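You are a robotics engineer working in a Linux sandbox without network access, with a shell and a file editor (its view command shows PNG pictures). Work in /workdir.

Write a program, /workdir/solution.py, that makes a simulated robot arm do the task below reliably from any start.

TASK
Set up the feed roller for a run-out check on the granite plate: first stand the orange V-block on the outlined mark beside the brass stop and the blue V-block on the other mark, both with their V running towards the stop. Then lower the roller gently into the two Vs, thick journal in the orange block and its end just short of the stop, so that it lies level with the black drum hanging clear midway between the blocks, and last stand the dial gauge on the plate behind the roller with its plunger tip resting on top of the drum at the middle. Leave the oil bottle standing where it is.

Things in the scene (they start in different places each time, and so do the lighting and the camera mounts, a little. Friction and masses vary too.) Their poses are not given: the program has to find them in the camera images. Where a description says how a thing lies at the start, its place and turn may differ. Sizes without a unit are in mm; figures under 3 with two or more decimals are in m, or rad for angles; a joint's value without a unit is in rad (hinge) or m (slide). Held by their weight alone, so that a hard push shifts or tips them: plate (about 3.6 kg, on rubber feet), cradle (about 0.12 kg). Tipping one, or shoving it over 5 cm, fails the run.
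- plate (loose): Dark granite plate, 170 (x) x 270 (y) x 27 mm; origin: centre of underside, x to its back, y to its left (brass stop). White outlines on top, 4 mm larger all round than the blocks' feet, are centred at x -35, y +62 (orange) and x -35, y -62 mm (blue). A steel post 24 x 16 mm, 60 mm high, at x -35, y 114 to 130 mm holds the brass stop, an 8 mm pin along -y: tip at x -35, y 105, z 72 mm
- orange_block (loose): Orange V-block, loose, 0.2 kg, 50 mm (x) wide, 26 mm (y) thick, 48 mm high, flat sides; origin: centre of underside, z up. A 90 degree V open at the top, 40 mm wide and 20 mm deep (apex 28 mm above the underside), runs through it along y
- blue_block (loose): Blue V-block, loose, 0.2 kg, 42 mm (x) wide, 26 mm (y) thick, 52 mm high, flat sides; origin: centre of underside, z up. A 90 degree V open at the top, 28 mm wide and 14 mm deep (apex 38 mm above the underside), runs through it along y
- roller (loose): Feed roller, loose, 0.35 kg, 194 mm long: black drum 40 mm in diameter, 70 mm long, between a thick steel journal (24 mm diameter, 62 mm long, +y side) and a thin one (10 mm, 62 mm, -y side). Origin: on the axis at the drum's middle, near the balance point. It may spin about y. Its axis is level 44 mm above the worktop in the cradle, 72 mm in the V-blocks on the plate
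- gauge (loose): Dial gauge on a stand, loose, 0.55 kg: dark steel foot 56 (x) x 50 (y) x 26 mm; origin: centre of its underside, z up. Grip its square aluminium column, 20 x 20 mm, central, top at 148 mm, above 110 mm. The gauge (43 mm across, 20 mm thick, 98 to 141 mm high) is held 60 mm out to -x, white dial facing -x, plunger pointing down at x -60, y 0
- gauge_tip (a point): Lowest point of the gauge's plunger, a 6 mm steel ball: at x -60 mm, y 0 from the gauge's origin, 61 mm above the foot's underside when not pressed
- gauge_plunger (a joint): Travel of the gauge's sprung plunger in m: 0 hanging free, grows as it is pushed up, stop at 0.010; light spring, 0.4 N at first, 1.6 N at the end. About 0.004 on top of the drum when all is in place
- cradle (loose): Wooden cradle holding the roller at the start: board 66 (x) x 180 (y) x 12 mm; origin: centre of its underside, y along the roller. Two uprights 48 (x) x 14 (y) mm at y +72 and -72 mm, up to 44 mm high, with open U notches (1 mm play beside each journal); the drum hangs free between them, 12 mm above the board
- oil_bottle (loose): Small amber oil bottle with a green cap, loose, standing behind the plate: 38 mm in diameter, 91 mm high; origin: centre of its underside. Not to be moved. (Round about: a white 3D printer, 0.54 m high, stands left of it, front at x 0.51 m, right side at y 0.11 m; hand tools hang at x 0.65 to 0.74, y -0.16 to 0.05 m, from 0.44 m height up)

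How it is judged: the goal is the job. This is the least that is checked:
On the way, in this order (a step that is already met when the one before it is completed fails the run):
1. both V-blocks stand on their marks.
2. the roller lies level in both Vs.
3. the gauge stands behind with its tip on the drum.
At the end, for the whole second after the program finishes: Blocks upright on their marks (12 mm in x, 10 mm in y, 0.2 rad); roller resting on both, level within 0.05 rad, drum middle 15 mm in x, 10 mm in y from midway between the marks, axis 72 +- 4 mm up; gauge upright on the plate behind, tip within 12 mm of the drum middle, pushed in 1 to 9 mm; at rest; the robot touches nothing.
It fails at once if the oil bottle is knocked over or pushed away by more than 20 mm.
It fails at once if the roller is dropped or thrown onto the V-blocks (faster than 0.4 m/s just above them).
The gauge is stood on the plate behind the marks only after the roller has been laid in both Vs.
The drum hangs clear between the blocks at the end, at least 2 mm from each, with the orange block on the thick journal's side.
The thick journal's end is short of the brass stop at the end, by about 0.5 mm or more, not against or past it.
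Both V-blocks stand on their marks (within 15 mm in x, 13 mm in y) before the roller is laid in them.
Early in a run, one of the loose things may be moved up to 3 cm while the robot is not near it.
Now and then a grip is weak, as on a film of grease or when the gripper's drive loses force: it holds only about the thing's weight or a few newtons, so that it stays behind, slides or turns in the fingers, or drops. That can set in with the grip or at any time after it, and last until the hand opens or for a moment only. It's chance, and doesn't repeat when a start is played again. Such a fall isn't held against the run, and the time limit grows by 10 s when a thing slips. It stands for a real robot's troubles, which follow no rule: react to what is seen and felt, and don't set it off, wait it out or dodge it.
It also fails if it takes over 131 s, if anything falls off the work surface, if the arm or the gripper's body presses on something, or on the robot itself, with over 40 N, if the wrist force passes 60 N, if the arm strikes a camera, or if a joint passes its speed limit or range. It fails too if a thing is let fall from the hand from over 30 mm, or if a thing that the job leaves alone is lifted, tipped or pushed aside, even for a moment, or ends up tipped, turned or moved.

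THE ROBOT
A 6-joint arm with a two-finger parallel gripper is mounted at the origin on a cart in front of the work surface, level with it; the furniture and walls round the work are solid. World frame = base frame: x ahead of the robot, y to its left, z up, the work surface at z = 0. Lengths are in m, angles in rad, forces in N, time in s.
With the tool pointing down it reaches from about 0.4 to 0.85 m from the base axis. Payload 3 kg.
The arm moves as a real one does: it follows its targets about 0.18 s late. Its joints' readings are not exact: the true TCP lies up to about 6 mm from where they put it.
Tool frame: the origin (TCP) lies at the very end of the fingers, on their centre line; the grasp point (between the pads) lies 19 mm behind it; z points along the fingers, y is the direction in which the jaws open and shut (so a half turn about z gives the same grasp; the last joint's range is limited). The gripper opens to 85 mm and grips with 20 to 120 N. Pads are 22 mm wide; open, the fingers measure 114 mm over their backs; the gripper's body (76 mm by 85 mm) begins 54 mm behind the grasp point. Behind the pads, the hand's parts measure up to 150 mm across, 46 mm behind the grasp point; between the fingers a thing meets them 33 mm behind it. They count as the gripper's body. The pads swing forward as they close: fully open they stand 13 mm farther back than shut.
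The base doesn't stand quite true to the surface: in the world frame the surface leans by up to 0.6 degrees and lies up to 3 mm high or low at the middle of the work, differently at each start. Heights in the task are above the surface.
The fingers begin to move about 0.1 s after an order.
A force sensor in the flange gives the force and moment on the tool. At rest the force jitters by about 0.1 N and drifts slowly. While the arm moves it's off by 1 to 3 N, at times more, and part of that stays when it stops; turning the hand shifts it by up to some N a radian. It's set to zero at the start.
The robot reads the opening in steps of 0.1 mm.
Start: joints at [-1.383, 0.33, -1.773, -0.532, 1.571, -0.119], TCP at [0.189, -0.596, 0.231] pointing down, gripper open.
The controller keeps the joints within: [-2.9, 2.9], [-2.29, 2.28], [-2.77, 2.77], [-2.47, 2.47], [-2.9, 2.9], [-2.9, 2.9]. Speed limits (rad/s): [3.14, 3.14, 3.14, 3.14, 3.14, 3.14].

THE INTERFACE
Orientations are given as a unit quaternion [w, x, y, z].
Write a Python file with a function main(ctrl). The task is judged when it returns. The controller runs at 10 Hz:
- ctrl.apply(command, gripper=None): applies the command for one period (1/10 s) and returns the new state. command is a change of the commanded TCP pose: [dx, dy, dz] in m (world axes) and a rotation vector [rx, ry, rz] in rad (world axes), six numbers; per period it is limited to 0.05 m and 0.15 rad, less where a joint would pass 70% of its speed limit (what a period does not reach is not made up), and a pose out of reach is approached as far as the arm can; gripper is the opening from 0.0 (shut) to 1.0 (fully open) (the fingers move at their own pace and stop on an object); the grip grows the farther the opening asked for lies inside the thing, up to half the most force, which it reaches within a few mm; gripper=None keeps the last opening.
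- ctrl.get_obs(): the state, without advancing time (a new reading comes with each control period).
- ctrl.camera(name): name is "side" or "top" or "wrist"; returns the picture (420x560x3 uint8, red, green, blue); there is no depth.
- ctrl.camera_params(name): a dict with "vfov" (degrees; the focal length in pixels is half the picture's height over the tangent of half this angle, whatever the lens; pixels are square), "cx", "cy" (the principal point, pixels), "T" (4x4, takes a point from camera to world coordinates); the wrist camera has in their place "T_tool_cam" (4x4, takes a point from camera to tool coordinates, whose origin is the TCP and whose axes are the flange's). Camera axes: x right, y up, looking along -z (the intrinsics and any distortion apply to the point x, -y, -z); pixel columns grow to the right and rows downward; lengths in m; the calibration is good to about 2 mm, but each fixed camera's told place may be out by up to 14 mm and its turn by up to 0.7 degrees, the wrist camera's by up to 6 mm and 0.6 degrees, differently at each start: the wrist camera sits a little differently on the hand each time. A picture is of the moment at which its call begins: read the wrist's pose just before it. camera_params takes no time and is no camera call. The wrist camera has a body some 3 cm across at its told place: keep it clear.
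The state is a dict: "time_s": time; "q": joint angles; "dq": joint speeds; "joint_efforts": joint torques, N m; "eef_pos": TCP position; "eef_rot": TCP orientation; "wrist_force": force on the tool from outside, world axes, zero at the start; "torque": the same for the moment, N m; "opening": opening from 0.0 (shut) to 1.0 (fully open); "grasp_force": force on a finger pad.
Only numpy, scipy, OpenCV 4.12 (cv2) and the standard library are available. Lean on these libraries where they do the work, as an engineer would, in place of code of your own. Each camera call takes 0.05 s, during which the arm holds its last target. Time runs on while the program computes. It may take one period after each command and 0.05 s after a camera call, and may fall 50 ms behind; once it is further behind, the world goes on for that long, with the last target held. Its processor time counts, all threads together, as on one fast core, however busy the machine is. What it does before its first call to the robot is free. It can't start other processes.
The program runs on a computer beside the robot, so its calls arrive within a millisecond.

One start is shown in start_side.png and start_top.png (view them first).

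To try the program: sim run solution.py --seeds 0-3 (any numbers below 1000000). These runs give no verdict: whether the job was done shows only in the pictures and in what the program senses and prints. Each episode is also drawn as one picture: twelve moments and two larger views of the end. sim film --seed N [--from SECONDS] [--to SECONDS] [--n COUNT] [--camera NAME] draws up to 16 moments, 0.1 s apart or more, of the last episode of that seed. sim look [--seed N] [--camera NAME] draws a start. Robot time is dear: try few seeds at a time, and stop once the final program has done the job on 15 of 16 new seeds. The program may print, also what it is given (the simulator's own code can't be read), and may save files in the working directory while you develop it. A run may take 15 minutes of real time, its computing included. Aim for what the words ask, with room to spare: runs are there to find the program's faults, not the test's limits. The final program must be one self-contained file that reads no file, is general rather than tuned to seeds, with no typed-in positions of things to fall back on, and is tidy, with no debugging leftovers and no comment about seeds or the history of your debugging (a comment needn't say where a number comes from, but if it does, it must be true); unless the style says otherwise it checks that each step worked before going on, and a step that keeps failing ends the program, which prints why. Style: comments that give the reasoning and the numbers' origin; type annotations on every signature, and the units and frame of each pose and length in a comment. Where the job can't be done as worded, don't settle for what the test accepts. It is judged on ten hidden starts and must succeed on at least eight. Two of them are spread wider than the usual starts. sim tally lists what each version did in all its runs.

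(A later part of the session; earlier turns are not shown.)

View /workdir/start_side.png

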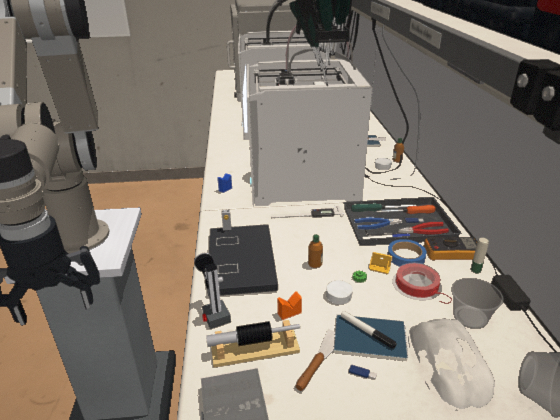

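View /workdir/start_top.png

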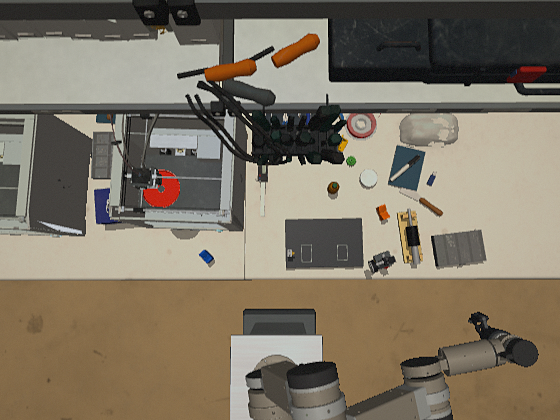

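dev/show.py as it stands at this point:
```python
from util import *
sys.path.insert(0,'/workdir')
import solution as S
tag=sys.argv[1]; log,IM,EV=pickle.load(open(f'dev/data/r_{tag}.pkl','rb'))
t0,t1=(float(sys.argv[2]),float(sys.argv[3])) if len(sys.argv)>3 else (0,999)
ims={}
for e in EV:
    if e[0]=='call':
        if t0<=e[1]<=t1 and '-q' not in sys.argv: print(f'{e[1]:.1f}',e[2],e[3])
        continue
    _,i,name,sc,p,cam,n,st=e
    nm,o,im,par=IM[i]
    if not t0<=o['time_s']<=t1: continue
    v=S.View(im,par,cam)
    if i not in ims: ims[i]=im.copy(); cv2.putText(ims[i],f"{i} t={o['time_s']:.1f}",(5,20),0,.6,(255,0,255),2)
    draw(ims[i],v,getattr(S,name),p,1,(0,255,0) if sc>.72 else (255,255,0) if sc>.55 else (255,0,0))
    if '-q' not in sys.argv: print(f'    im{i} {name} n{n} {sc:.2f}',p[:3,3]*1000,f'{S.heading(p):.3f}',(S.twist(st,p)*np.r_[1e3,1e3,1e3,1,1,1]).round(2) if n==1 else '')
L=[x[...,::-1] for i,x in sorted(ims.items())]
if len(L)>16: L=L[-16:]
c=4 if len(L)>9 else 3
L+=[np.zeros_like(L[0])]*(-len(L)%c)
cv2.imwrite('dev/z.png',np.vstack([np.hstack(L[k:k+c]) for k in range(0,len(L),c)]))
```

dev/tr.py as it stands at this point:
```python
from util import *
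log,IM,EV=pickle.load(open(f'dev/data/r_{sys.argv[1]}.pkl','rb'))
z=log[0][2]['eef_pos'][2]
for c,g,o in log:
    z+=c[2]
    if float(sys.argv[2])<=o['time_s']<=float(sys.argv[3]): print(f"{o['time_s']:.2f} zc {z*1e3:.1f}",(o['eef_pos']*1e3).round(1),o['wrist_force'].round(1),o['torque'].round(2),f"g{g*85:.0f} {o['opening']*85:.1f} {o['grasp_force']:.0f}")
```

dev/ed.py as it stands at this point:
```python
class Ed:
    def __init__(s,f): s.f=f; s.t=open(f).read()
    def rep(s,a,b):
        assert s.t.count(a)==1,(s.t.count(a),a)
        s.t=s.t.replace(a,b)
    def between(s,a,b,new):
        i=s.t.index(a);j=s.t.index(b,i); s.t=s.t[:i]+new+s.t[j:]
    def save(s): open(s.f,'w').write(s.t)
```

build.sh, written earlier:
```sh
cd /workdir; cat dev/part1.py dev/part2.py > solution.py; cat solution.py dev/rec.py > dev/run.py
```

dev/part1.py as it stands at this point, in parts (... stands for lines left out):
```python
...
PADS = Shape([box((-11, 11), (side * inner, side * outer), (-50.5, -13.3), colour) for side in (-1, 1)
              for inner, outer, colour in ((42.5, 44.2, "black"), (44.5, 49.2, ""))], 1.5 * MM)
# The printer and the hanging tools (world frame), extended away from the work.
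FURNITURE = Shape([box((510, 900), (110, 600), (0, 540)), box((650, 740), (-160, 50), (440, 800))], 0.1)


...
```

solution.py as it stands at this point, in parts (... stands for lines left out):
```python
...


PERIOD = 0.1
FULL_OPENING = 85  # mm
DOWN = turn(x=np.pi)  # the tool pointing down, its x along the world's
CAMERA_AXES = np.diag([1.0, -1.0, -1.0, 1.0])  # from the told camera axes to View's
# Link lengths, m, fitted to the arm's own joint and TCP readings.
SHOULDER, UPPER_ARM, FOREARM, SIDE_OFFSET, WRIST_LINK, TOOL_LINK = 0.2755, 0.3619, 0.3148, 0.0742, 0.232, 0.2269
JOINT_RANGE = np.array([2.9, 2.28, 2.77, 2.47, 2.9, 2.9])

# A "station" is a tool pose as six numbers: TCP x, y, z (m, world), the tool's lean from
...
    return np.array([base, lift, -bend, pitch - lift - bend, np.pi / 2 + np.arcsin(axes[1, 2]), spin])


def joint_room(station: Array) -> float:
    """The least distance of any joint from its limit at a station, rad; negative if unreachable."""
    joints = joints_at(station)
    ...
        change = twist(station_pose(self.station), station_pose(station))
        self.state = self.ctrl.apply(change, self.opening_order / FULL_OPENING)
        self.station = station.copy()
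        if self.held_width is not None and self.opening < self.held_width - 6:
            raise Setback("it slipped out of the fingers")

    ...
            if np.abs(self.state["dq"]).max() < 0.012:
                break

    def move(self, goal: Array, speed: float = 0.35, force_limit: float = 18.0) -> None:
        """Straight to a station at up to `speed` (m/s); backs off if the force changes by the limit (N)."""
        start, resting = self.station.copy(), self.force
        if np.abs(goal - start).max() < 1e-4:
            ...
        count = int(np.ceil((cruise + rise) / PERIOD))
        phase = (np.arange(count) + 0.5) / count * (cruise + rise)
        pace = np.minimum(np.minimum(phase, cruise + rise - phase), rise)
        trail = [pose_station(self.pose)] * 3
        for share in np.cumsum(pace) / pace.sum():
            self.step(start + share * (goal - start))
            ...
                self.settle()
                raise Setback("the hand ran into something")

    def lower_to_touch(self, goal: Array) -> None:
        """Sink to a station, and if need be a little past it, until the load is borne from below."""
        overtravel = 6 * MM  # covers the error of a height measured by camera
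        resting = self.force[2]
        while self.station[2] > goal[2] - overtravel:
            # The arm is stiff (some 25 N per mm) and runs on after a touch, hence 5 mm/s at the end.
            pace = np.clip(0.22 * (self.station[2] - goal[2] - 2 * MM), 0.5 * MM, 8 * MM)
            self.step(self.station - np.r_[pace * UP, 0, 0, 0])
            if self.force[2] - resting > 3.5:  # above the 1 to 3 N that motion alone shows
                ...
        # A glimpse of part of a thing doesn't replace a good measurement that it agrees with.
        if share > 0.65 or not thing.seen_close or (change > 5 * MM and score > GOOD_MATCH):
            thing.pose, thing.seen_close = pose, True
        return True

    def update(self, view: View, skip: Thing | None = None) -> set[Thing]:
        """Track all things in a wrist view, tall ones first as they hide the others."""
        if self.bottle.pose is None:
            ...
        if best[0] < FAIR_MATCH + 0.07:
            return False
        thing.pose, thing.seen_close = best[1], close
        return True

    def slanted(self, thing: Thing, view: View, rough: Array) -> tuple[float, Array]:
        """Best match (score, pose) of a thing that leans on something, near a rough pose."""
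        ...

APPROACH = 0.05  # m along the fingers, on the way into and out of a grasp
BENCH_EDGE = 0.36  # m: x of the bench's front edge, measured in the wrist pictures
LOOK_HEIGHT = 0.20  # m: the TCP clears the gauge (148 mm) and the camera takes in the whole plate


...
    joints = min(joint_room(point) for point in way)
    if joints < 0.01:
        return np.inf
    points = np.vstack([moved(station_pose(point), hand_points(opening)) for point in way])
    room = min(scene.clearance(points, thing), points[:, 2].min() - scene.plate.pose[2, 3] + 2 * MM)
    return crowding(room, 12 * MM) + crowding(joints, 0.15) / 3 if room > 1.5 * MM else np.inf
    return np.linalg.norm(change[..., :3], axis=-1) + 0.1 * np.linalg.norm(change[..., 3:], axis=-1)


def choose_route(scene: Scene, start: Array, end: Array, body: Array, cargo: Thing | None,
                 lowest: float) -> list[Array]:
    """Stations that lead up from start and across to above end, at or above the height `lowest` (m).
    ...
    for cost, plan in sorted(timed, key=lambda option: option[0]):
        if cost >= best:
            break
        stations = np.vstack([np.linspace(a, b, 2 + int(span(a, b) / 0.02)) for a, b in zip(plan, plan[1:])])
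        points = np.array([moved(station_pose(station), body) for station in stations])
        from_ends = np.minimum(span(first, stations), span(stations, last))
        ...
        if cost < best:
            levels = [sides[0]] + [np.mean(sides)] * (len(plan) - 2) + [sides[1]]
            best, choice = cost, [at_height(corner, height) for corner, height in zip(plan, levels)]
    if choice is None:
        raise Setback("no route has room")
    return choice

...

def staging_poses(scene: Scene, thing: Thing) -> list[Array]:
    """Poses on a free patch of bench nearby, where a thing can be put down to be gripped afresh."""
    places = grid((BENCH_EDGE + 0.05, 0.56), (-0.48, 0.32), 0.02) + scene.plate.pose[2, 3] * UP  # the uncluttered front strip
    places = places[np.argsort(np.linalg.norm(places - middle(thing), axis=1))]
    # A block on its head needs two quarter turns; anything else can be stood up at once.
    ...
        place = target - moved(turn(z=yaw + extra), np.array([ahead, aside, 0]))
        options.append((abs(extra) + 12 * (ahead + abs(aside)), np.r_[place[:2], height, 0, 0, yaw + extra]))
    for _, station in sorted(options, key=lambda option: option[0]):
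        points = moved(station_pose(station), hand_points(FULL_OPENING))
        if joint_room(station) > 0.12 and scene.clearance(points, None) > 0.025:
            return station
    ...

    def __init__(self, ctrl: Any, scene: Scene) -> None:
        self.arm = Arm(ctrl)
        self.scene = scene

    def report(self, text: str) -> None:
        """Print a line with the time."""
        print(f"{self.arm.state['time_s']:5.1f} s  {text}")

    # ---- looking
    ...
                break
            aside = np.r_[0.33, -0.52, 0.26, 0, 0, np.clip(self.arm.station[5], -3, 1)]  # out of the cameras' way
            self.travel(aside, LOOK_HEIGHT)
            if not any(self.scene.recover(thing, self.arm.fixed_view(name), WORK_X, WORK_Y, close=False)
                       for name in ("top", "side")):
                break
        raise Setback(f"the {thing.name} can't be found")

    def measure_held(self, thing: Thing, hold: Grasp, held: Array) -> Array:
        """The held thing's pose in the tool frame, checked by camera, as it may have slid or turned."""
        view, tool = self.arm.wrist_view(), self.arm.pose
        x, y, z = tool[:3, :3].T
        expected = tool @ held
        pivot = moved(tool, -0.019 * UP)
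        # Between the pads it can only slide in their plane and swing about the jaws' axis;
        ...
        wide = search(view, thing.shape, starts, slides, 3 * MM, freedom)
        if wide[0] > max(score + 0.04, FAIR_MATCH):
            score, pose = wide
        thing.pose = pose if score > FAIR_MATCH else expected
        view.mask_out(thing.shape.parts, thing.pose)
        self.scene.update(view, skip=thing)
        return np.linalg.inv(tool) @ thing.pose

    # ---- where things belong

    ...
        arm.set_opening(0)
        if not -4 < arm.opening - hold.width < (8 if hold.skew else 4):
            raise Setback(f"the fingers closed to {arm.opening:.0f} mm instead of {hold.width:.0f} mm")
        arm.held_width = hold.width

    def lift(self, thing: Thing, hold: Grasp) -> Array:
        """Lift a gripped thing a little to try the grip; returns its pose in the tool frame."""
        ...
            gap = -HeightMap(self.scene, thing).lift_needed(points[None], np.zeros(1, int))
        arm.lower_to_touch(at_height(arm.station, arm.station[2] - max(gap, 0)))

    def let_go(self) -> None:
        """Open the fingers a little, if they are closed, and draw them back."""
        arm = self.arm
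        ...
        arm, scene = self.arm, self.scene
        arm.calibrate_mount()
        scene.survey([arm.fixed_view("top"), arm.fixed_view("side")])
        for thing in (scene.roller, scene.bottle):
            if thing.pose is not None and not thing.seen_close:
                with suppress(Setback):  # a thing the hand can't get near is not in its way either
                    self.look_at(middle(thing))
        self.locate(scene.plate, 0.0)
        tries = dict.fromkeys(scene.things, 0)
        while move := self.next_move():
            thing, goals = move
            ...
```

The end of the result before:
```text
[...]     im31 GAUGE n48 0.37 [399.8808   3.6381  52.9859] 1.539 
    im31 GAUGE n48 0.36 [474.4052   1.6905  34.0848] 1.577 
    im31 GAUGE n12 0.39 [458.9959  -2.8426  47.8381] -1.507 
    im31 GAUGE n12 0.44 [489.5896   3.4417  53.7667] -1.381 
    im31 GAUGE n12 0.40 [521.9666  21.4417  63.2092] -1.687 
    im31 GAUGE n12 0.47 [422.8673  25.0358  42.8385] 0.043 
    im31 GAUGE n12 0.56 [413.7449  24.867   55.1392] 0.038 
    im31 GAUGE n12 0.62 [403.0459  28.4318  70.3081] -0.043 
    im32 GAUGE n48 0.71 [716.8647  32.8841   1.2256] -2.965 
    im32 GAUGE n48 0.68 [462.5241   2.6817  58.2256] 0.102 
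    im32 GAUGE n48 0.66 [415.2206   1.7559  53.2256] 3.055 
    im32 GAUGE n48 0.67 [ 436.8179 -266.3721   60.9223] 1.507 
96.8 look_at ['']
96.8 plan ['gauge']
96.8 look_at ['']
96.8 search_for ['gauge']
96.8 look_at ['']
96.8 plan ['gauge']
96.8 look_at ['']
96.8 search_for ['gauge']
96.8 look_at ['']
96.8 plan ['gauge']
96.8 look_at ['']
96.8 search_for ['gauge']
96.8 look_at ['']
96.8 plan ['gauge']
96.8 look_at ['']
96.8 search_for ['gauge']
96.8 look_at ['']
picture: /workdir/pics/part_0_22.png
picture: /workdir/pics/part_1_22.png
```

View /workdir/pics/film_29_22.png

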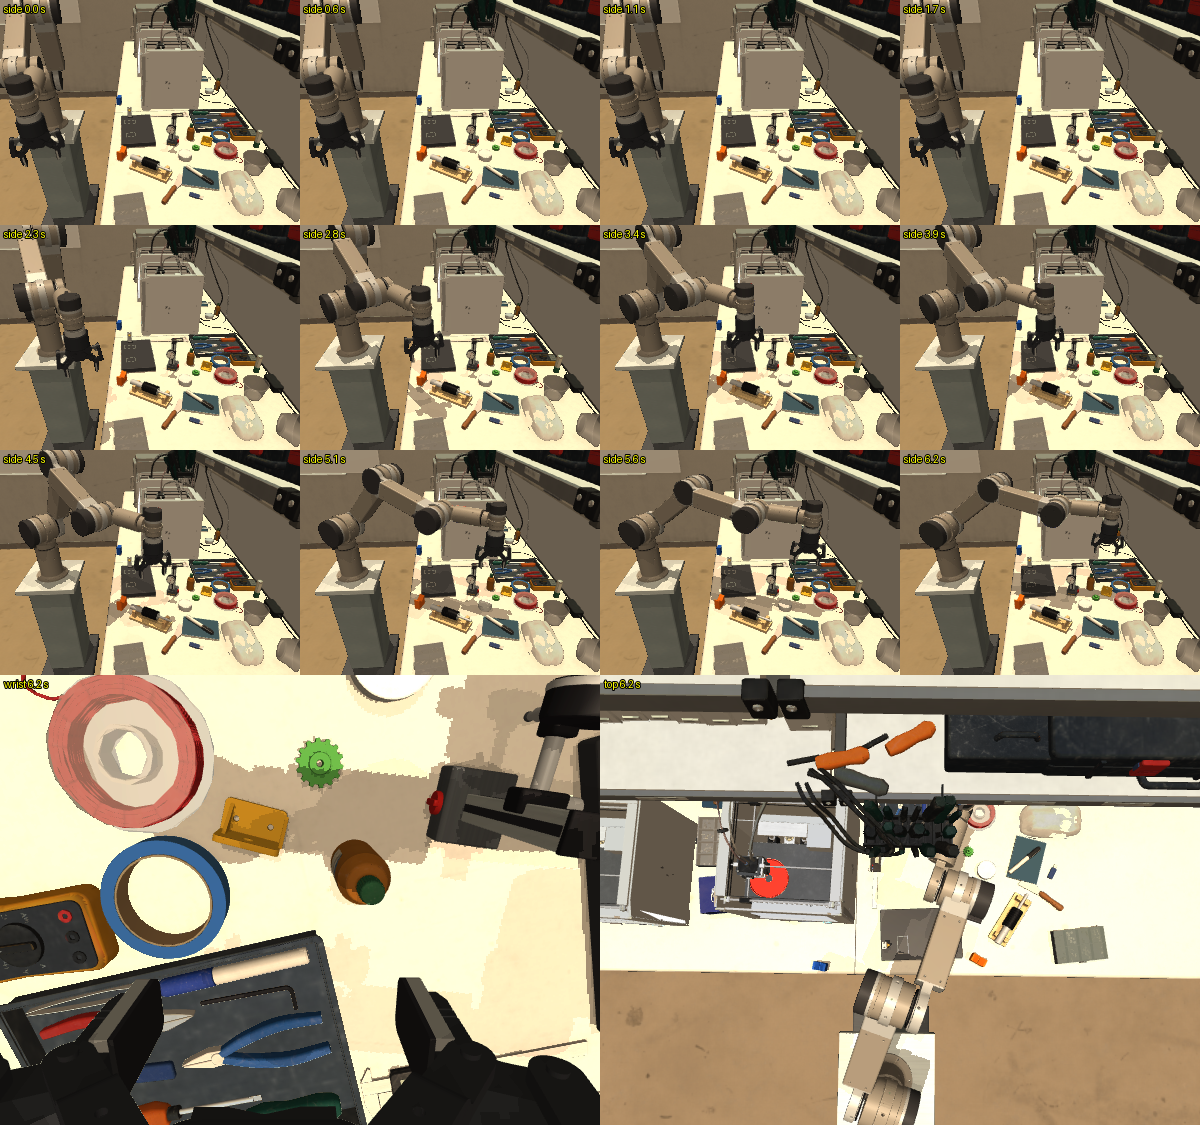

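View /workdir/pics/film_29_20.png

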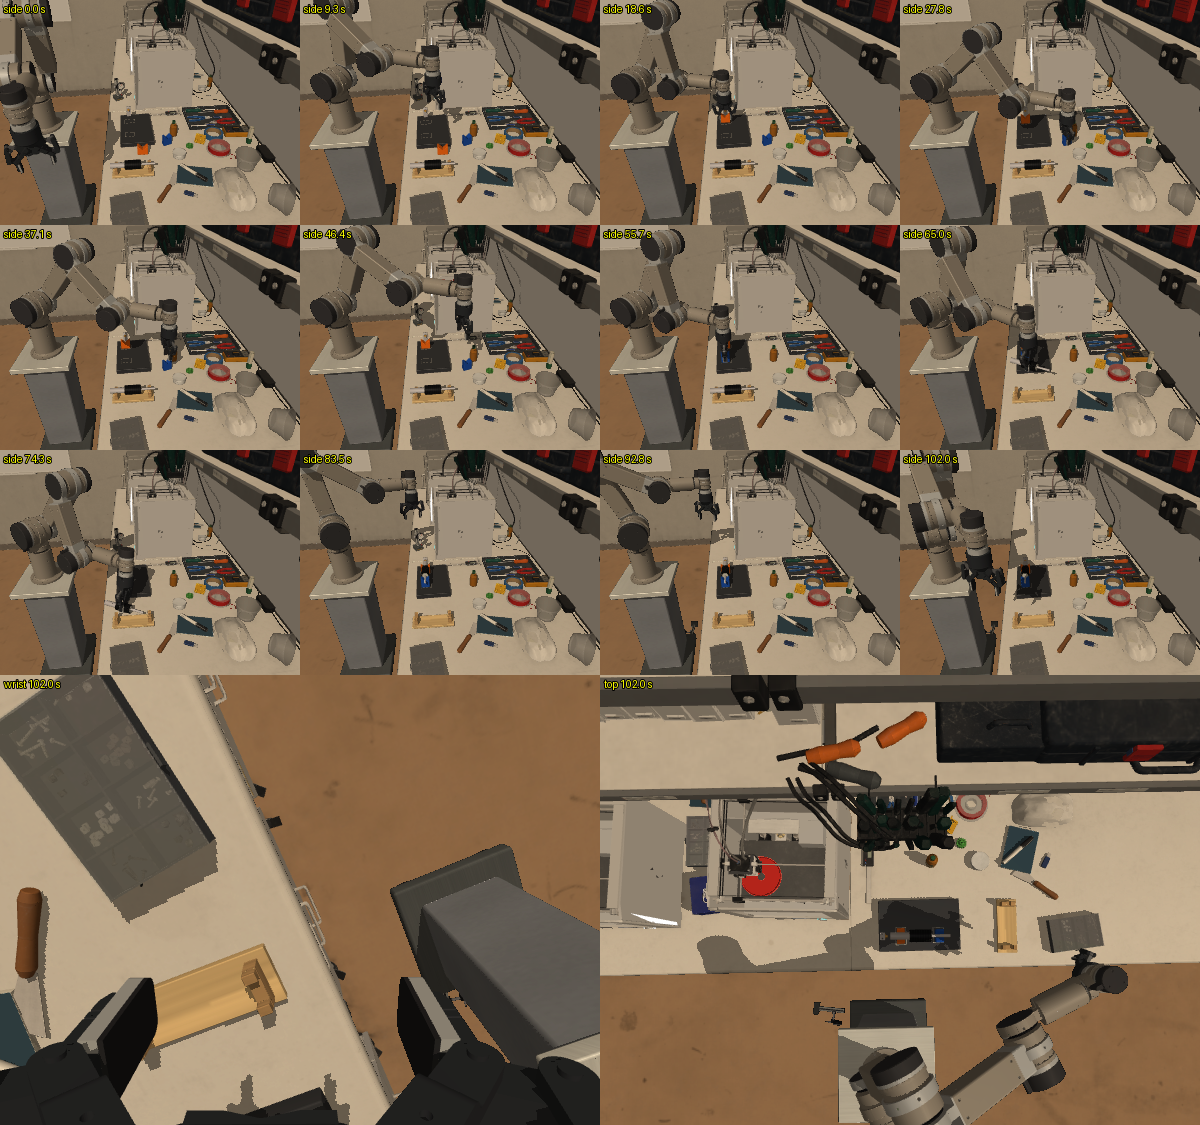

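```bash
cd /workdir; python3 dev/show.py 61eeb 62 72 | grep -E "GAUGE|\[" | grep -v -E "ORANGE|BLUE|CRADLE|BOTTLE"; python3 dev/tr.py 61eeb 65.5 69.6|awk 'NR%2==0'
```

View /workdir/dev/z.png

```text
64.4 measure_held ['gauge']
    im22 GAUGE n1 0.85 [ 442.1985 -324.377    17.1487] -0.830 [ 0.02 -0.11  0.8  -0.   -0.    0.  ]
    im22 GAUGE n1 0.85 [ 442.2001 -324.3806   17.1852] -0.830 [ 0.03 -0.11  0.84  0.    0.    0.  ]
    im22 GAUGE n21 0.80 [ 441.0412 -322.831     7.1242] -0.831 
67.5 measure_held ['gauge']
    im23 GAUGE n1 0.39 [484.1239 -96.9674  52.0478] -0.099 [ 0.97 -0.03  0.18  0.    0.01 -0.  ]
    im23 GAUGE n1 0.39 [484.3622 -97.0151  51.7862] -0.099 [ 1.2  -0.07 -0.08  0.   -0.   -0.  ]
    im23 GAUGE n21 0.53 [452.1168 -94.0266  23.6919] -0.099 
    im23 PLATE n1 0.91 [454.2459 -93.3492   3.391 ] -0.107 [-1.33 -2.36 -0.27 -0.   -0.   -0.  ]
67.8 lower_to_touch ['']
68.2 let_go []
69.1 look_at ['']
    im24 GAUGE n1 0.52 [ 481.5869 -101.8317   50.929 ] -0.107 [-5.02 -4.35 -0.26 -0.    0.   -0.01]
    im24 GAUGE n9 0.82 [ 480.4757 -113.9172   41.0995] -0.162 
    im24 ROLLER n1 0.96 [420.3189 -90.3229  75.4301] -0.076 [-1.36 -1.75 -1.01 -0.    0.   -0.01]
    im24 PLATE n1 0.93 [454.584  -93.9153   3.28  ] -0.106 [-0.99 -2.92 -0.38 -0.   -0.   -0.  ]
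70.3 plan ['gauge']
70.3 look_at ['']
    im25 GAUGE n1 0.81 [ 479.8014 -114.1734   40.2677] -0.168 [-0.67 -0.26 -0.83 -0.    0.   -0.01]
    im25 ROLLER n1 0.95 [420.2236 -90.2881  75.3547] -0.076 [-0.1   0.03 -0.08 -0.    0.   -0.  ]
    im25 PLATE n1 0.94 [454.3581 -93.8132   3.1447] -0.106 [-0.23  0.1  -0.14 -0.   -0.    0.  ]
71.2 pick ['gauge']
65.63 zc 163.8 [ 460.3 -288.9  166.7] [-1.2  1.  -6.9] [-0.07 -0.01  0.08] g0 19.0 61
65.83 zc 163.8 [ 476.4 -247.9  165.7] [-2.6  2.5 -4.8] [-0.02 -0.02  0.09] g28 19.0 61
66.03 zc 163.8 [ 488.8 -217.9  166.3] [-3.4  1.8  0.8] [-0.17  0.05  0.11] g28 28.0 1
66.23 zc 163.8 [ 491.3 -210.   165.7] [-5.  -5.7  3.5] [-2.27  0.4   0.12] g0 19.5 60
66.43 zc 163.8 [ 501.2 -185.1  165.7] [-4.4  0.4 -0.2] [-0.71  0.17  0.11] g0 19.3 57
66.63 zc 163.8 [ 508.2 -164.7  165.7] [-2.7  2.6 -5.2] [-0.02 -0.04  0.14] g0 19.1 56
66.83 zc 163.8 [ 507.5 -151.4  165.5] [-1.7 -6.3  7.9] [-2.82 -0.77  0.24] g0 19.1 71
67.03 zc 163.8 [ 495.4 -123.2  165.4] [ 0.3 -4.6  7.9] [-2.19 -0.88  0.21] g0 19.1 67
67.23 zc 163.8 [ 485.5 -102.2  165.2] [ 0.4 -3.5  7.4] [-1.9  -0.9   0.22] g0 19.1 66
67.43 zc 163.8 [483.  -97.  165.2] [-0.2 -5.   6.3] [-2.2  -0.97  0.22] g0 19.1 67
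67.79 zc 163.8 [482.4 -95.9 165. ] [-0.1 -2.7  7.8] [-1.73 -0.87  0.2 ] g0 19.1 65
67.99 zc 156.8 [482.2 -95.6 164.9] [-3.   2.5  3.6] [-0.11 -0.19  0.11] g0 19.1 58
68.19 zc 164.7 [484.6 -96.3 164.3] [-7.7  3.3 30.3] [0.16 0.81 0.08] g0 19.1 59
68.39 zc 164.7 [481.2 -95.  162.6] [-3.8  2.9 -0.9] [-0.15 -0.09  0.14] g36 32.4 0
68.59 zc 164.7 [479.5 -94.4 162.8] [-2.5  1.6 -0.4] [-0.22 -0.14  0.13] g36 36.1 0
68.79 zc 180.1 [480.3 -94.4 167.1] [-4.7  3.  -0.9] [-0.13  0.01  0.14] g36 36.1 0
68.99 zc 210.9 [481.1 -94.7 187.8] [-3.4  4.4 -2.1] [-0.04 -0.02  0.15] g36 36.1 0
69.19 zc 217.3 [480.9 -94.6 208.7] [-3.1  3.5 -0.4] [-0.03 -0.02  0.14] g85 36.1 0
69.39 zc 238.2 [477.3 -93.3 221.2] [-3.   3.6 -0.7] [-0.03 -0.03  0.14] g85 63.8 0
69.59 zc 269.5 [465.7 -91.7 245.3] [-5.   4.  -0.9] [-0.03 -0.02  0.14] g85 84.9 0
```

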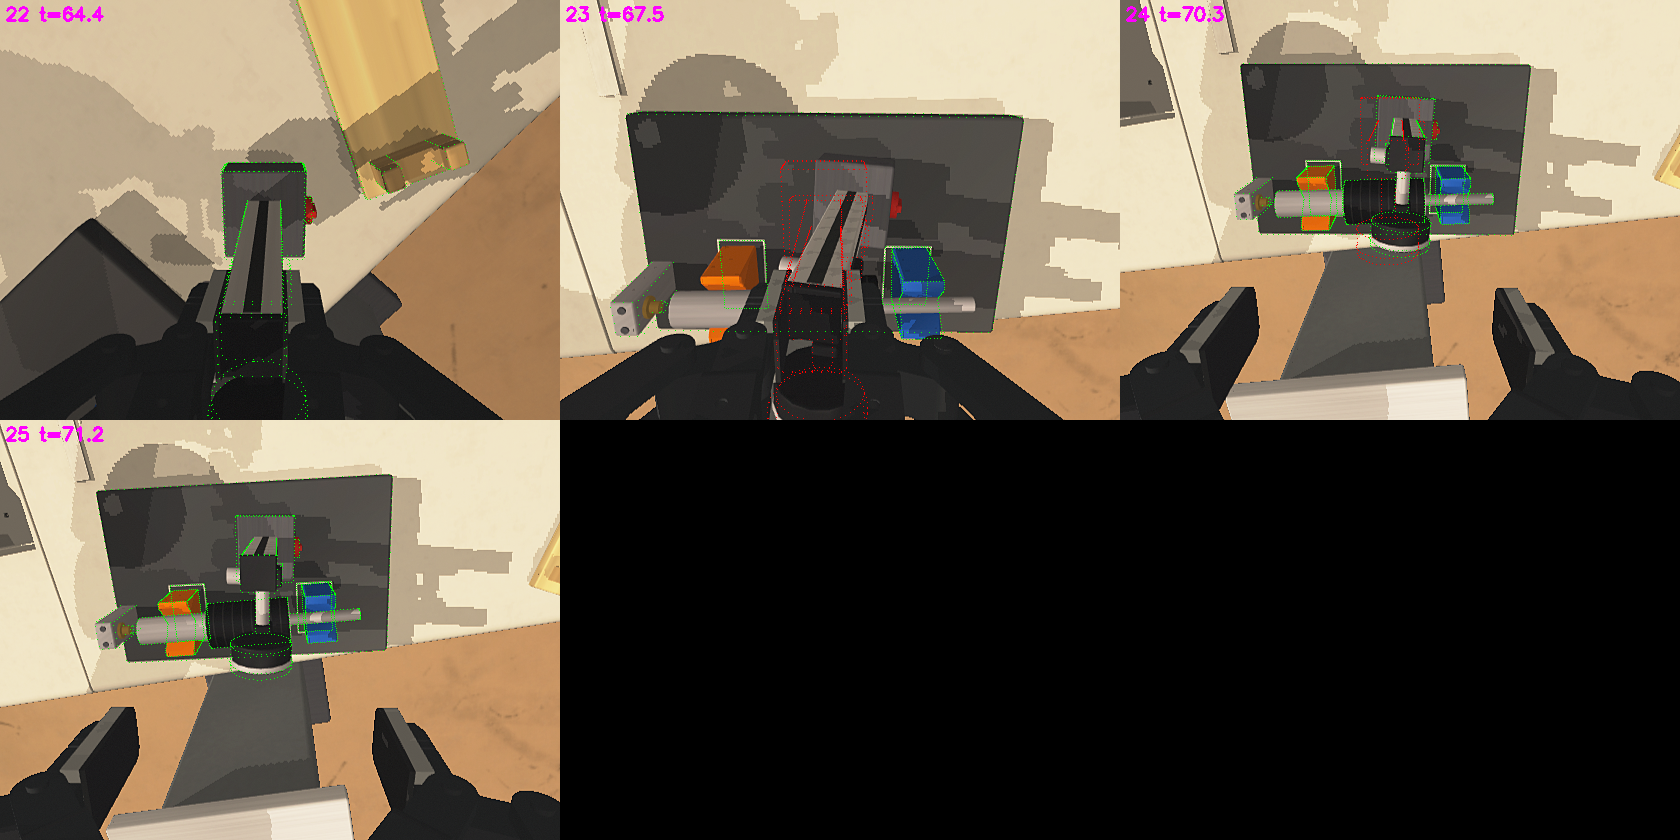

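```bash
cd /workdir; python3 - <<'E'
import sys;sys.path.insert(0,'dev')
from ed import Ed
e=Ed('dev/part1.py')
e.rep('box((650, 740), (-160, 50), (440, 800))','box((650, 1200), (-160, 50), (440, 800))')
e.save()
e=Ed('dev/part2.py')
e.rep('def joint_room(','''def robot_points(station: Array, body: Array) -> Array:
    """World points over the robot at a station: `body` (m, tool frame) and the last link of the arm."""
    pose, joints = station_pose(station), joints_at(station)
    if joints is None:
        return moved(pose, body)
    link = shift(*pose[:3, 3] - TOOL_LINK * pose[:3, 2]) @ turn(z=joints[0]) @ turn(y=joints[1] - joints[2] + joints[3])
    return np.vstack([moved(pose, body), moved(link, LINK_POINTS)])


def joint_room(''')
e.rep('''JOINT_RANGE =''','''# That last link and the fourth joint's housing (thickness from pictures), from the fifth joint, z outwards.
LINK_POINTS = np.vstack([part.face_samples(25 * MM)[:, :3] for part in (
    rod(2, (0, 0, 0), [(-190, 40), (-40, 40)], sides=12), rod(1, (0, 0, -232), [(-150, 55), (55, 55)], sides=12))])
JOINT_RANGE =''')
e.rep('# That last link and',"# The arm's last link and")
e.rep('np.vstack([moved(station_pose(point), hand_points(opening)) for point in way])','np.vstack([robot_points(point, hand_points(opening)) for point in way])')
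e.rep('points = moved(station_pose(station), hand_points(FULL_OPENING))','points = robot_points(station, hand_points(FULL_OPENING))')
e.between('        stations = np.vstack([np.linspace(a, b, 2 + int(span','    if choice is None:\n        raise Setback("no route','''        stations = sampled(plan)
        points = np.array([moved(station_pose(station), body) for station in stations])
        from_ends = np.minimum(span(first, stations), span(stations, last))
        layer = np.minimum(from_ends / 0.04, len(heights.MARGINS) - 1).astype(int)
        level = max(lowest, heights.lift_needed(points, layer) + (0.015 if cargo else 0.025))
        cost += (level - lowest) * (50 if cargo else 8)
        if cost >= best:
            continue
        # The empty hand may slope down to that level or up from it; a cargo is carried level.
        sides = (level, level) if cargo else (max(level, start[2]), max(level, end[2]))
        corners = [at_height(corner, height) for corner, height in zip(plan, np.linspace(*sides, len(plan)))]
        cost += route_cost(heights, sampled(corners), body, best - cost)
        if cost < best:
            best, choice = cost, corners
''')
e.rep('def choose_route(','''def sampled(corners: Sequence[Array]) -> Array:
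    """Stations about 20 mm apart along straight legs between corners."""
    return np.vstack([np.linspace(a, b, 2 + int(span(a, b) / 0.02)) for a, b in zip(corners, corners[1:])])


def route_cost(heights: HeightMap, stations: Array, body: Array, budget: float) -> float:
    """Cost of passing close to the furniture; infinite if over budget, or if the arm can't follow."""
    rooms = []
    for station in stations:
        points = robot_points(station, body)
        rooms.append(FURNITURE.distances(points).min())
        if rooms[-1] < 1.5 * MM or crowding(rooms[-1], 0.025) > budget or joint_room(station) < 0.02:
            return np.inf
        if heights.lift_needed(points[None, len(body):], np.ones(1, int)) > -0.01:  # the link, when it leans
            return np.inf
    if min(rooms) < min(8 * MM, rooms[0] - MM, rooms[-1] - MM):  # closer than it has to be
        return np.inf
    return float(np.mean([crowding(room, 0.04) for room in rooms]) + crowding(min(rooms), 0.025))


def choose_route(''')
e.rep('''    def move(self, goal: Array, speed: float = 0.35, force_limit: float = 18.0) -> None:
        """Straight to a station at up to `speed` (m/s); backs off if the force changes by the limit (N)."""''',
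'''    def move(self, goal: Array, speed: float = 0.35, force_limit: float = 18.0, wary: bool = False) -> bool:
        """Straight to a station at up to `speed` (m/s); backs off if the force changes by the limit (N).

        If wary, it halts when the grip weakens. Tells whether it went all the way."""''')
e.rep('''< 1e-4:
            return
''','''< 1e-4:
            return True
''')
e.between('        trail = [pose_station','    def lower_to_touch','''        trail = [self.state["eef_pos"]] * 2
        for share in np.cumsum(pace) / pace.sum():
            self.step(start + share * (goal - start))
            trail.append(self.state["eef_pos"])
            if np.linalg.norm(self.force - resting) > force_limit:
                self.retreat(trail[-3])
                raise Setback("the hand ran into something")
            if wary and self.grip_is_weak:
                return False
        return True

    def retreat(self, place: Array) -> None:
        """Take the target back to a world place (m) as fast as one period's limit of 50 mm allows."""
        while (distance := np.linalg.norm(place - self.station[:3])) > 0.1 * MM:
            self.step(self.station + np.r_[(place - self.station[:3]) * min(1, 0.045 / distance), 0, 0, 0])
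        self.settle()

''')
e.rep('''    def lower_to_touch(self, goal: Array) -> None:
        """Sink to a station, and if need be a little past it, until the load is borne from below."""
        overtravel = 6 * MM  # covers the error of a height measured by camera
''','''    def lower_to_touch(self, goal: Array, sure: bool = True) -> None:
        """Sink to a station, and if need be a little past it, until the load is borne from below.

        If it is not sure where the load hangs, it goes slowly all the way."""
        overtravel = 6 * MM  # covers the error of a height measured by camera
''')
e.rep('0.5 * MM, 8 * MM)','0.5 * MM, 8 * MM if sure else MM)')
e.rep('''        self.scene = scene

    def report''','''        self.scene = scene
        self.held = np.eye(4)  # pose of the thing in the hand, tool frame
        self.held_seen = True  # whether the last picture bore that pose out

    def report''')
e.rep('''    def measure_held(self, thing: Thing, hold: Grasp, held: Array) -> Array:
        """The held thing's pose in the tool frame, checked by camera, as it may have slid or turned."""
''','''    def measure_held(self, thing: Thing, hold: Grasp) -> None:
        """Stand still and see how the thing sits in the hand, as it may have slid or turned."""
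        self.arm.settle()
''')
e.rep('expected = tool @ held','expected = tool @ self.held')
e.rep('''        thing.pose = pose if score > FAIR_MATCH else expected
''','''        self.held_seen = score > FAIR_MATCH
        thing.pose = pose if self.held_seen else expected
        self.held = np.linalg.inv(tool) @ thing.pose
''')
e.rep('''        return np.linalg.inv(tool) @ thing.pose
''','')
e.between('        arm.held_width = hold.width\n','    def let_go','''        arm.held_width, self.held = hold.width, np.linalg.inv(hold.tool)

    def lift(self, thing: Thing, hold: Grasp) -> None:
        """Lift a gripped thing a little, and check that it has come along."""
        arm = self.arm
        arm.move(at_height(arm.station, arm.station[2] + 0.012), 0.06)
        self.measure_held(thing, hold)
        slip = twist(np.eye(4), self.held @ hold.tool)
        if arm.grip_is_weak or np.linalg.norm(slip[:3]) > 7 * MM or abs(slip[4]) > 0.15:
            raise Setback("the grip is weak")

    def carry(self, thing: Thing, hold: Grasp, source: Array, destination: Callable[[], Array]) -> None:
        """Bring the held thing from its source pose to above its destination, minding the grip."""
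        arm, wary, arrived = self.arm, True, False
        while not arrived:
            goal = pose_station(destination() @ np.linalg.inv(self.held))
            route = carrying_route(self.scene, thing, self.held, hold.width, arm.station, goal)
            arrived = all(arm.move(corner, 0.25, wary=wary) for corner in route)
            self.measure_held(thing, hold)  # if it has slid, the next route allows for that
            if arm.grip_is_weak and not arrived:
                if self.gap_below(thing, source)[1]:
                    raise Setback("the grip is weak")
                wary = False  # there is nowhere safer to go than on

    def gap_below(self, thing: Thing, source: Array) -> tuple[float, bool]:
        """How far (m) the held thing can sink, and whether it would then stand safely."""
        points, origin = (moved(pose, thing.shape.edges[:, :3]) for pose in (thing.pose, source))
        if np.linalg.norm((points - origin).mean(0)[:2]) < 0.01:
            return points[:, 2].min() - origin[:, 2].min(), True
        heights = HeightMap(self.scene, thing)
        hand = moved(self.arm.pose, hand_points(FULL_OPENING))
        gap = -heights.lift_needed(np.vstack([points, hand])[None], np.zeros(1, int))
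        cells = heights.cells(points)
        ground = heights.layers[:2, cells[:, 0], cells[:, 1]]
        flat = np.ptp(ground) < MM and abs(points[:, 2].min() - gap - ground.min()) < 2 * MM
        in_strip = BENCH_EDGE + 0.01 < points[:, 0].min() and points[:, 0].max() < CLUTTER_X
        return gap, flat and in_strip and thing is not self.scene.roller and thing.pose[2, 2] > 0.98

    def set_down(self, thing: Thing, hold: Grasp, destination: Array) -> None:
        """Line the held thing up over its destination pose and lower it until it rests."""
        arm = self.arm
        goal = pose_station(destination @ np.linalg.inv(self.held))
        if station_cost(self.scene, goal, hold.opening, thing) == np.inf:
            raise Setback("there is no room to set it down")
        arm.move(at_height(goal, max(arm.station[2], goal[2] + 0.01)), 0.1)
        arm.settle()
        arm.lower_to_touch(goal, self.held_seen)

    def transfer(self, thing: Thing, goals: Goals) -> None:
        """Take a thing to one of its goal poses; after a setback it is put down where it is."""
        arm = self.arm
        hold, destination = self.plan(thing, goals)
        self.pick(thing, hold)
        source = thing.pose
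        try:
            self.lift(thing, hold)
            self.carry(thing, hold, source, destination)
            self.set_down(thing, hold, destination())
        except Setback:
            thing.pose = arm.pose @ self.held
            if arm.opening > hold.width - LOST_GAP:
                self.measure_held(thing, hold)
                gap = max(self.gap_below(thing, source)[0], 0)
                arm.lower_to_touch(at_height(arm.station, arm.station[2] - gap), self.held_seen)
            raise
        thing.pose = destination()

''')
e.rep('self.held_width - 6:','self.held_width - LOST_GAP:')
e.rep('FULL_OPENING = 85  # mm\n','FULL_OPENING = 85  # mm\nLOST_GAP = 6  # mm: fingers closed this far past a thing\'s width no longer hold it\n')
e.rep('LOOK_HEIGHT = ','CLUTTER_X = 0.61  # m: the tins and tools that lie about on the bench begin behind this\nLOOK_HEIGHT = ')
e.rep('grid((BENCH_EDGE + 0.05, 0.56), (-0.48, 0.32), 0.02) + scene.plate.pose[2, 3] * UP  # the uncluttered front strip','grid((BENCH_EDGE + 0.05, CLUTTER_X - 0.05), (-0.48, 0.32), 0.02) + scene.plate.pose[2, 3] * UP')
e.between('        for thing in (scene.roller, scene.bottle):','        tries = dict','''        rough = scene.plate.pose
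        self.look_at(middle(scene.roller))  # it lies on the way
        self.locate(scene.plate, 0.0)
        # What the fixed cameras got wrong about the plate, they got wrong about the rest too.
        for thing in scene.things:
            if thing.pose is not None and not thing.seen_close:
                thing.pose = shift(*(scene.plate.pose - rough)[:3, 3]) @ thing.pose
''')
e.rep('self.arm.fixed_view(name), WORK_X, WORK_Y, close=False)','self.arm.fixed_view(name), (BENCH_EDGE, 0.70), WORK_Y, close=False)')
e.rep('TRIES = 5','TRIES = 6')
e.save()
E
sh dev/build.sh; OMP_NUM_THREADS=1 python3 dev/t4.py | cut -c75-260
cat > dev/inj_weak.py <<'E'

# ======== fault injection: report a weak grip in mid-carry (LEN periods), once for each named thing
_TODO=dict(WHICH); _tr=Job.transfer; _st=Arm.step; _ST={}
def _transfer(self,thing,goals):
    _ST.clear(); _ST.update(name=thing.name,n=0,p0=None); return _tr(self,thing,goals)
def _step(self,station):
    _st(self,station)
    if self.held_width is not None and _ST.get('name') in _TODO:
        if _ST['p0'] is None: _ST['p0']=station[:2].copy()
        if np.linalg.norm(station[:2]-_ST['p0'])>DIST: _ST['n']=_TODO.pop(_ST['name']); print('INJECT weak',self.state['time_s'])
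    if _ST.get('n',0)>0: _ST['n']-=1
Arm.grip_is_weak=property(lambda s:s.state['grasp_force']<50 or _ST.get('n',0)>0)
Job.transfer=_transfer; Arm.step=_step
E
(cat dev/run.py; echo 'WHICH={"orange block":999,"blue block":3,"roller":999,"gauge":999};DIST=0.07'; cat dev/inj_weak.py) > dev/run_i.py; sim run dev/run_i.py --seeds 21-22
```

```text

67,-0.16 | w50 c0.5 0.0/0.0 h43 n2 0.10,0.02s | w26 c0.0 0.0/0.0 h90 n3 0.32,0.26s | w40 c0.3 0.0/0.0 h70 n2 0.13,0.11s | w20 c0.0 0.0/0.0 h46 n3 0.12,0.08s
68,-0.19 | w50 c0.5 0.0/0.0 h102 n4 0.26,0.19s | w42 c0.5 0.0/0.0 h43 n2 0.09,0.02s | w40 c1.7 0.0/0.0 h139 n2 0.18,0.17s | w20 c0.0 0.0/0.0 h46 n3 0.08,0.05s
64,-0.22 | w50 c0.5 0.0/0.0 h43 n2 0.09,0.02s | w26 c0.0 0.0/0.0 h43 n2 0.08,0.01s | w40 c0.3 0.0/0.0 h70 n2 0.12,0.12s | w20 c1.0 0.0/0.0 h107 n3 0.28,0.26s
71,-0.23 | w50 c0.5 0.0/0.0 h43 n2 0.08,0.02s | w26 c0.0 0.0/0.0 h43 n2 0.07,0.02s | w40 c0.3 0.0/0.0 h70 n2 0.12,0.11s | w20 c0.0 0.0/0.0 h107 n3 0.31,0.29s
68,-0.23 | w50 c0.5 0.0/0.0 h102 n2 0.21,0.15s | w26 c0.0 0.0/0.0 h43 n2 0.08,0.01s | w40 c0.3 0.0/0.0 h139 n2 0.13,0.13s | w20 c0.0 0.0/0.0 h46 n3 0.11,0.09s
72,-0.21 | w50 c0.5 0.0/0.0 h72 n3 0.25,0.19s | w26 c0.0 0.0/0.0 h43 n2 0.07,0.01s | w40 c0.3 0.0/0.0 h70 n3 0.14,0.14s | w20 c0.0 0.0/0.0 h107 n3 0.49,0.48s
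72,-0.23 | w50 c0.5 0.0/0.0 h43 n2 0.08,0.02s | w26 c0.0 0.0/0.0 h43 n2 0.07,0.01s | w40 c0.3 0.0/0.0 h70 n2 0.13,0.13s | w20 c2.6 0.5/0.0 h107 n3 0.31,0.28s
67,-0.13 | w50 c0.5 0.0/0.0 h43 n2 0.09,0.02s | w26 c0.0 0.0/0.0 h43 n2 0.08,0.01s | w40 c0.3 0.0/0.0 h70 n2 0.13,0.12s | w20 c0.0 0.0/0.0 h107 n3 0.33,0.34s
67,-0.20 | w50 c0.5 0.0/0.0 h43 n2 0.09,0.02s | w26 c0.0 0.0/0.0 h43 n2 0.08,0.02s | w40 c0.3 0.0/0.0 h70 n2 0.13,0.13s | w20 c1.0 0.0/0.0 h107 n3 0.30,0.28s
67,-0.21 | w50 c0.5 0.0/0.6 h43 n2 0.11,0.02s | w42 c0.5 0.0/0.0 h43 n2 0.08,0.02s | w40 c0.3 0.0/0.0 h70 n2 0.11,0.11s | w20 c0.0 0.0/0.0 h107 n3 0.25,0.24s
.67,-0.18 | w50 c0.5 0.0/0.0 h43 n2 0.09,0.02s | w26 c0.0 0.0/0.0 h43 n2 0.08,0.01s | w40 c0.3 0.0/0.0 h70 n2 0.12,0.11s | w20 c0.0 0.0/0.0 h107 n3 0.29,0.27s
.62,-0.22 | w50 c0.5 0.0/0.0 h43 n3 0.11,0.04s | w26 c0.0 0.0/0.0 h102 n2 0.20,0.14s | w40 c0.3 0.0/0.0 h139 n2 0.15,0.15s | w20 c0.0 0.0/0.0 h46 n3 0.10,0.07s
.70,-0.19 | w50 c0.5 0.0/0.0 h87 n3 0.21,0.14s | w26 c0.0 0.0/0.0 h43 n3 0.09,0.03s | w40 c1.5 6.0/0.0 h139 n2 0.19,0.17s | w20 c0.0 0.0/0.0 h46 n3 0.13,0.10s
.67,-0.23 | w50 c1.3 0.0/0.0 h44 n3 0.21,0.11s | w42 c0.5 0.2/0.0 h102 n3 0.32,0.26s | w40 c0.3 0.0/0.0 h139 n2 0.14,0.14s | w20 c0.0 0.0/0.0 h46 n3 0.11,0.08s
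.63,-0.13 | w50 c0.5 0.0/0.0 h43 n2 0.09,0.02s | w26 c0.0 0.0/0.0 h43 n2 0.08,0.02s | w40 c0.3 0.0/0.0 h70 n2 0.13,0.13s | w20 c0.0 0.0/0.0 h107 n3 0.32,0.31s
.69,-0.23 | w50 c0.5 0.0/0.0 h43 n2 0.08,0.02s | no grasp has room | w40 c0.3 0.0/0.0 h70 n2 0.14,0.14s | w20 c0.0 0.0/0.0 h46 n2 0.06,0.02s
.79,-0.17 | w50 c0.5 0.0/0.0 h79 n2 0.21,0.13s | w26 c0.0 0.0/0.0 h43 n2 0.08,0.02s | w40 c0.3 0.0/0.0 h70 n2 0.14,0.14s | w20 c3.2 0.0/0.0 h107 n3 0.39,0.37s
.66,-0.18 | w50 c0.5 0.0/0.0 h45 n3 0.18,0.11s | w26 c0.0 0.0/0.0 h90 n3 0.24,0.17s | w40 c0.3 0.0/0.0 h70 n3 0.17,0.17s | w20 c0.0 0.0/0.0 h46 n3 0.11,0.09s
.63,-0.20 | w50 c2.7 0.0/0.0 h106 n3 0.39,0.24s | w26 c0.8 0.0/0.0 h102 n4 0.35,0.29s | w40 c0.3 0.0/0.0 h139 n2 0.19,0.18s | w20 c1.0 0.0/0.0 h94 n3 0.20,0.17s
.78,-0.17 | w50 c0.5 0.0/0.0 h102 n2 0.17,0.09s | w26 c0.0 0.0/0.0 h43 n2 0.08,0.02s | w40 c0.3 0.0/0.0 h70 n2 0.12,0.12s | w20 c1.0 0.0/0.0 h59 n3 0.15,0.12s
.70,-0.18 | w50 c0.5 0.0/0.0 h43 n2 0.09,0.02s | w26 c0.0 0.0/0.0 h43 n2 0.08,0.02s | w40 c0.3 0.0/0.0 h70 n2 0.12,0.12s | w20 c0.0 0.0/0.0 h107 n3 0.28,0.27s
.74,-0.20 | w50 c0.5 0.0/0.0 h43 n2 0.09,0.02s | w26 c0.0 0.0/0.0 h43 n2 0.08,0.02s | w40 c0.3 0.0/0.0 h70 n2 0.14,0.13s | w20 c0.0 0.0/0.0 h107 n3 0.33,0.31s
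.74,-0.20 | w50 c0.5 0.0/0.0 h43 n2 0.08,0.02s | w42 c0.5 0.0/0.0 h102 n2 0.18,0.12s | w40 c0.3 0.0/0.0 h70 n2 0.13,0.13s | w20 c0.0 0.0/0.0 h46 n3 0.16,0.12s
.66,-0.11 | w50 c0.5 0.0/0.0 h43 n2 0.09,0.02s | w26 c0.0 0.0/0.0 h102 n3 0.28,0.22s | w40 c0.3 0.0/0.0 h139 n2 0.14,0.14s | w20 c0.0 0.0/0.0 h46 n3 0.08,0.04s
seed 21: ran (96.67 s, 7.83 s of it while the program computed)
  peaks (forces smoothed over 0.04 s; joint_speed as a share of its limit): {'wrist_N': 14.59, 'joint_speed': 0.49}
  printed:
    INJECT weak 12.1167
     19.9 s  orange block is off its place by x -0.1, y 0.6, z 0.2 mm, lean 0.000, turn 0.009 rad
     27.0 s  blue block: the grip is weak
     29.6 s  blue block is off its place by x 23.9, y -179.6, z -29.6 mm, lean 0.000, turn -0.699 rad
    INJECT weak 35.3917
     42.1 s  blue block is off its place by x 1.7, y 1.3, z -0.2 mm, lean 0.005, turn 0.004 rad
    INJECT weak 49.0917
     56.1 s  roller is off its place by x -0.0, y -0.3, z 0.0 mm, lean 0.003, turn -0.001 rad
     60.4 s  gauge: no route has room
     62.7 s  gauge is off its place by x -84.7, y 255.1, z -26.6 mm, lean 0.005, turn 2.059 rad
    INJECT weak 69.7
     73.8 s  gauge: the grip is weak
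     78.4 s  gauge is off its place by x -100.8, y 165.6, z -26.6 mm, lean 0.004, turn 1.788 rad
     95.2 s  gauge is off its place by x -0.2, y 0.4, z 0.9 mm, lean 0.008, turn 0.004 rad
     95.2 s  done: blocks, roller and gauge are in place
    tag 7442f
seed 22: ran (68.33 s, 5.28 s of it while the program computed)
  peaks (forces smoothed over 0.04 s; joint_speed as a share of its limit): {'wrist_N': 13.1, 'joint_speed': 0.48}
  printed:
    INJECT weak 12.4083
     20.3 s  orange block is off its place by x 0.9, y -2.7, z 0.3 mm, lean 0.006, turn 0.005 rad
    INJECT weak 28.1833
     36.7 s  blue block is off its place by x 1.8, y -1.6, z 0.6 mm, lean 0.004, turn -0.012 rad
    INJECT weak 44.3917
     51.1 s  roller is off its place by x -0.1, y -0.8, z 0.5 mm, lean 0.002, turn 0.002 rad
    INJECT weak 60.2333
     66.9 s  gauge is off its place by x -0.5, y -0.1, z -0.1 mm, lean 0.002, turn -0.004 rad
     66.9 s  done: blocks, roller and gauge are in place
    tag e92e2
seed 21 drawn, picture: /workdir/pics/film_31_21.png
seed 22 drawn, picture: /workdir/pics/film_31_22.png
2 run
```

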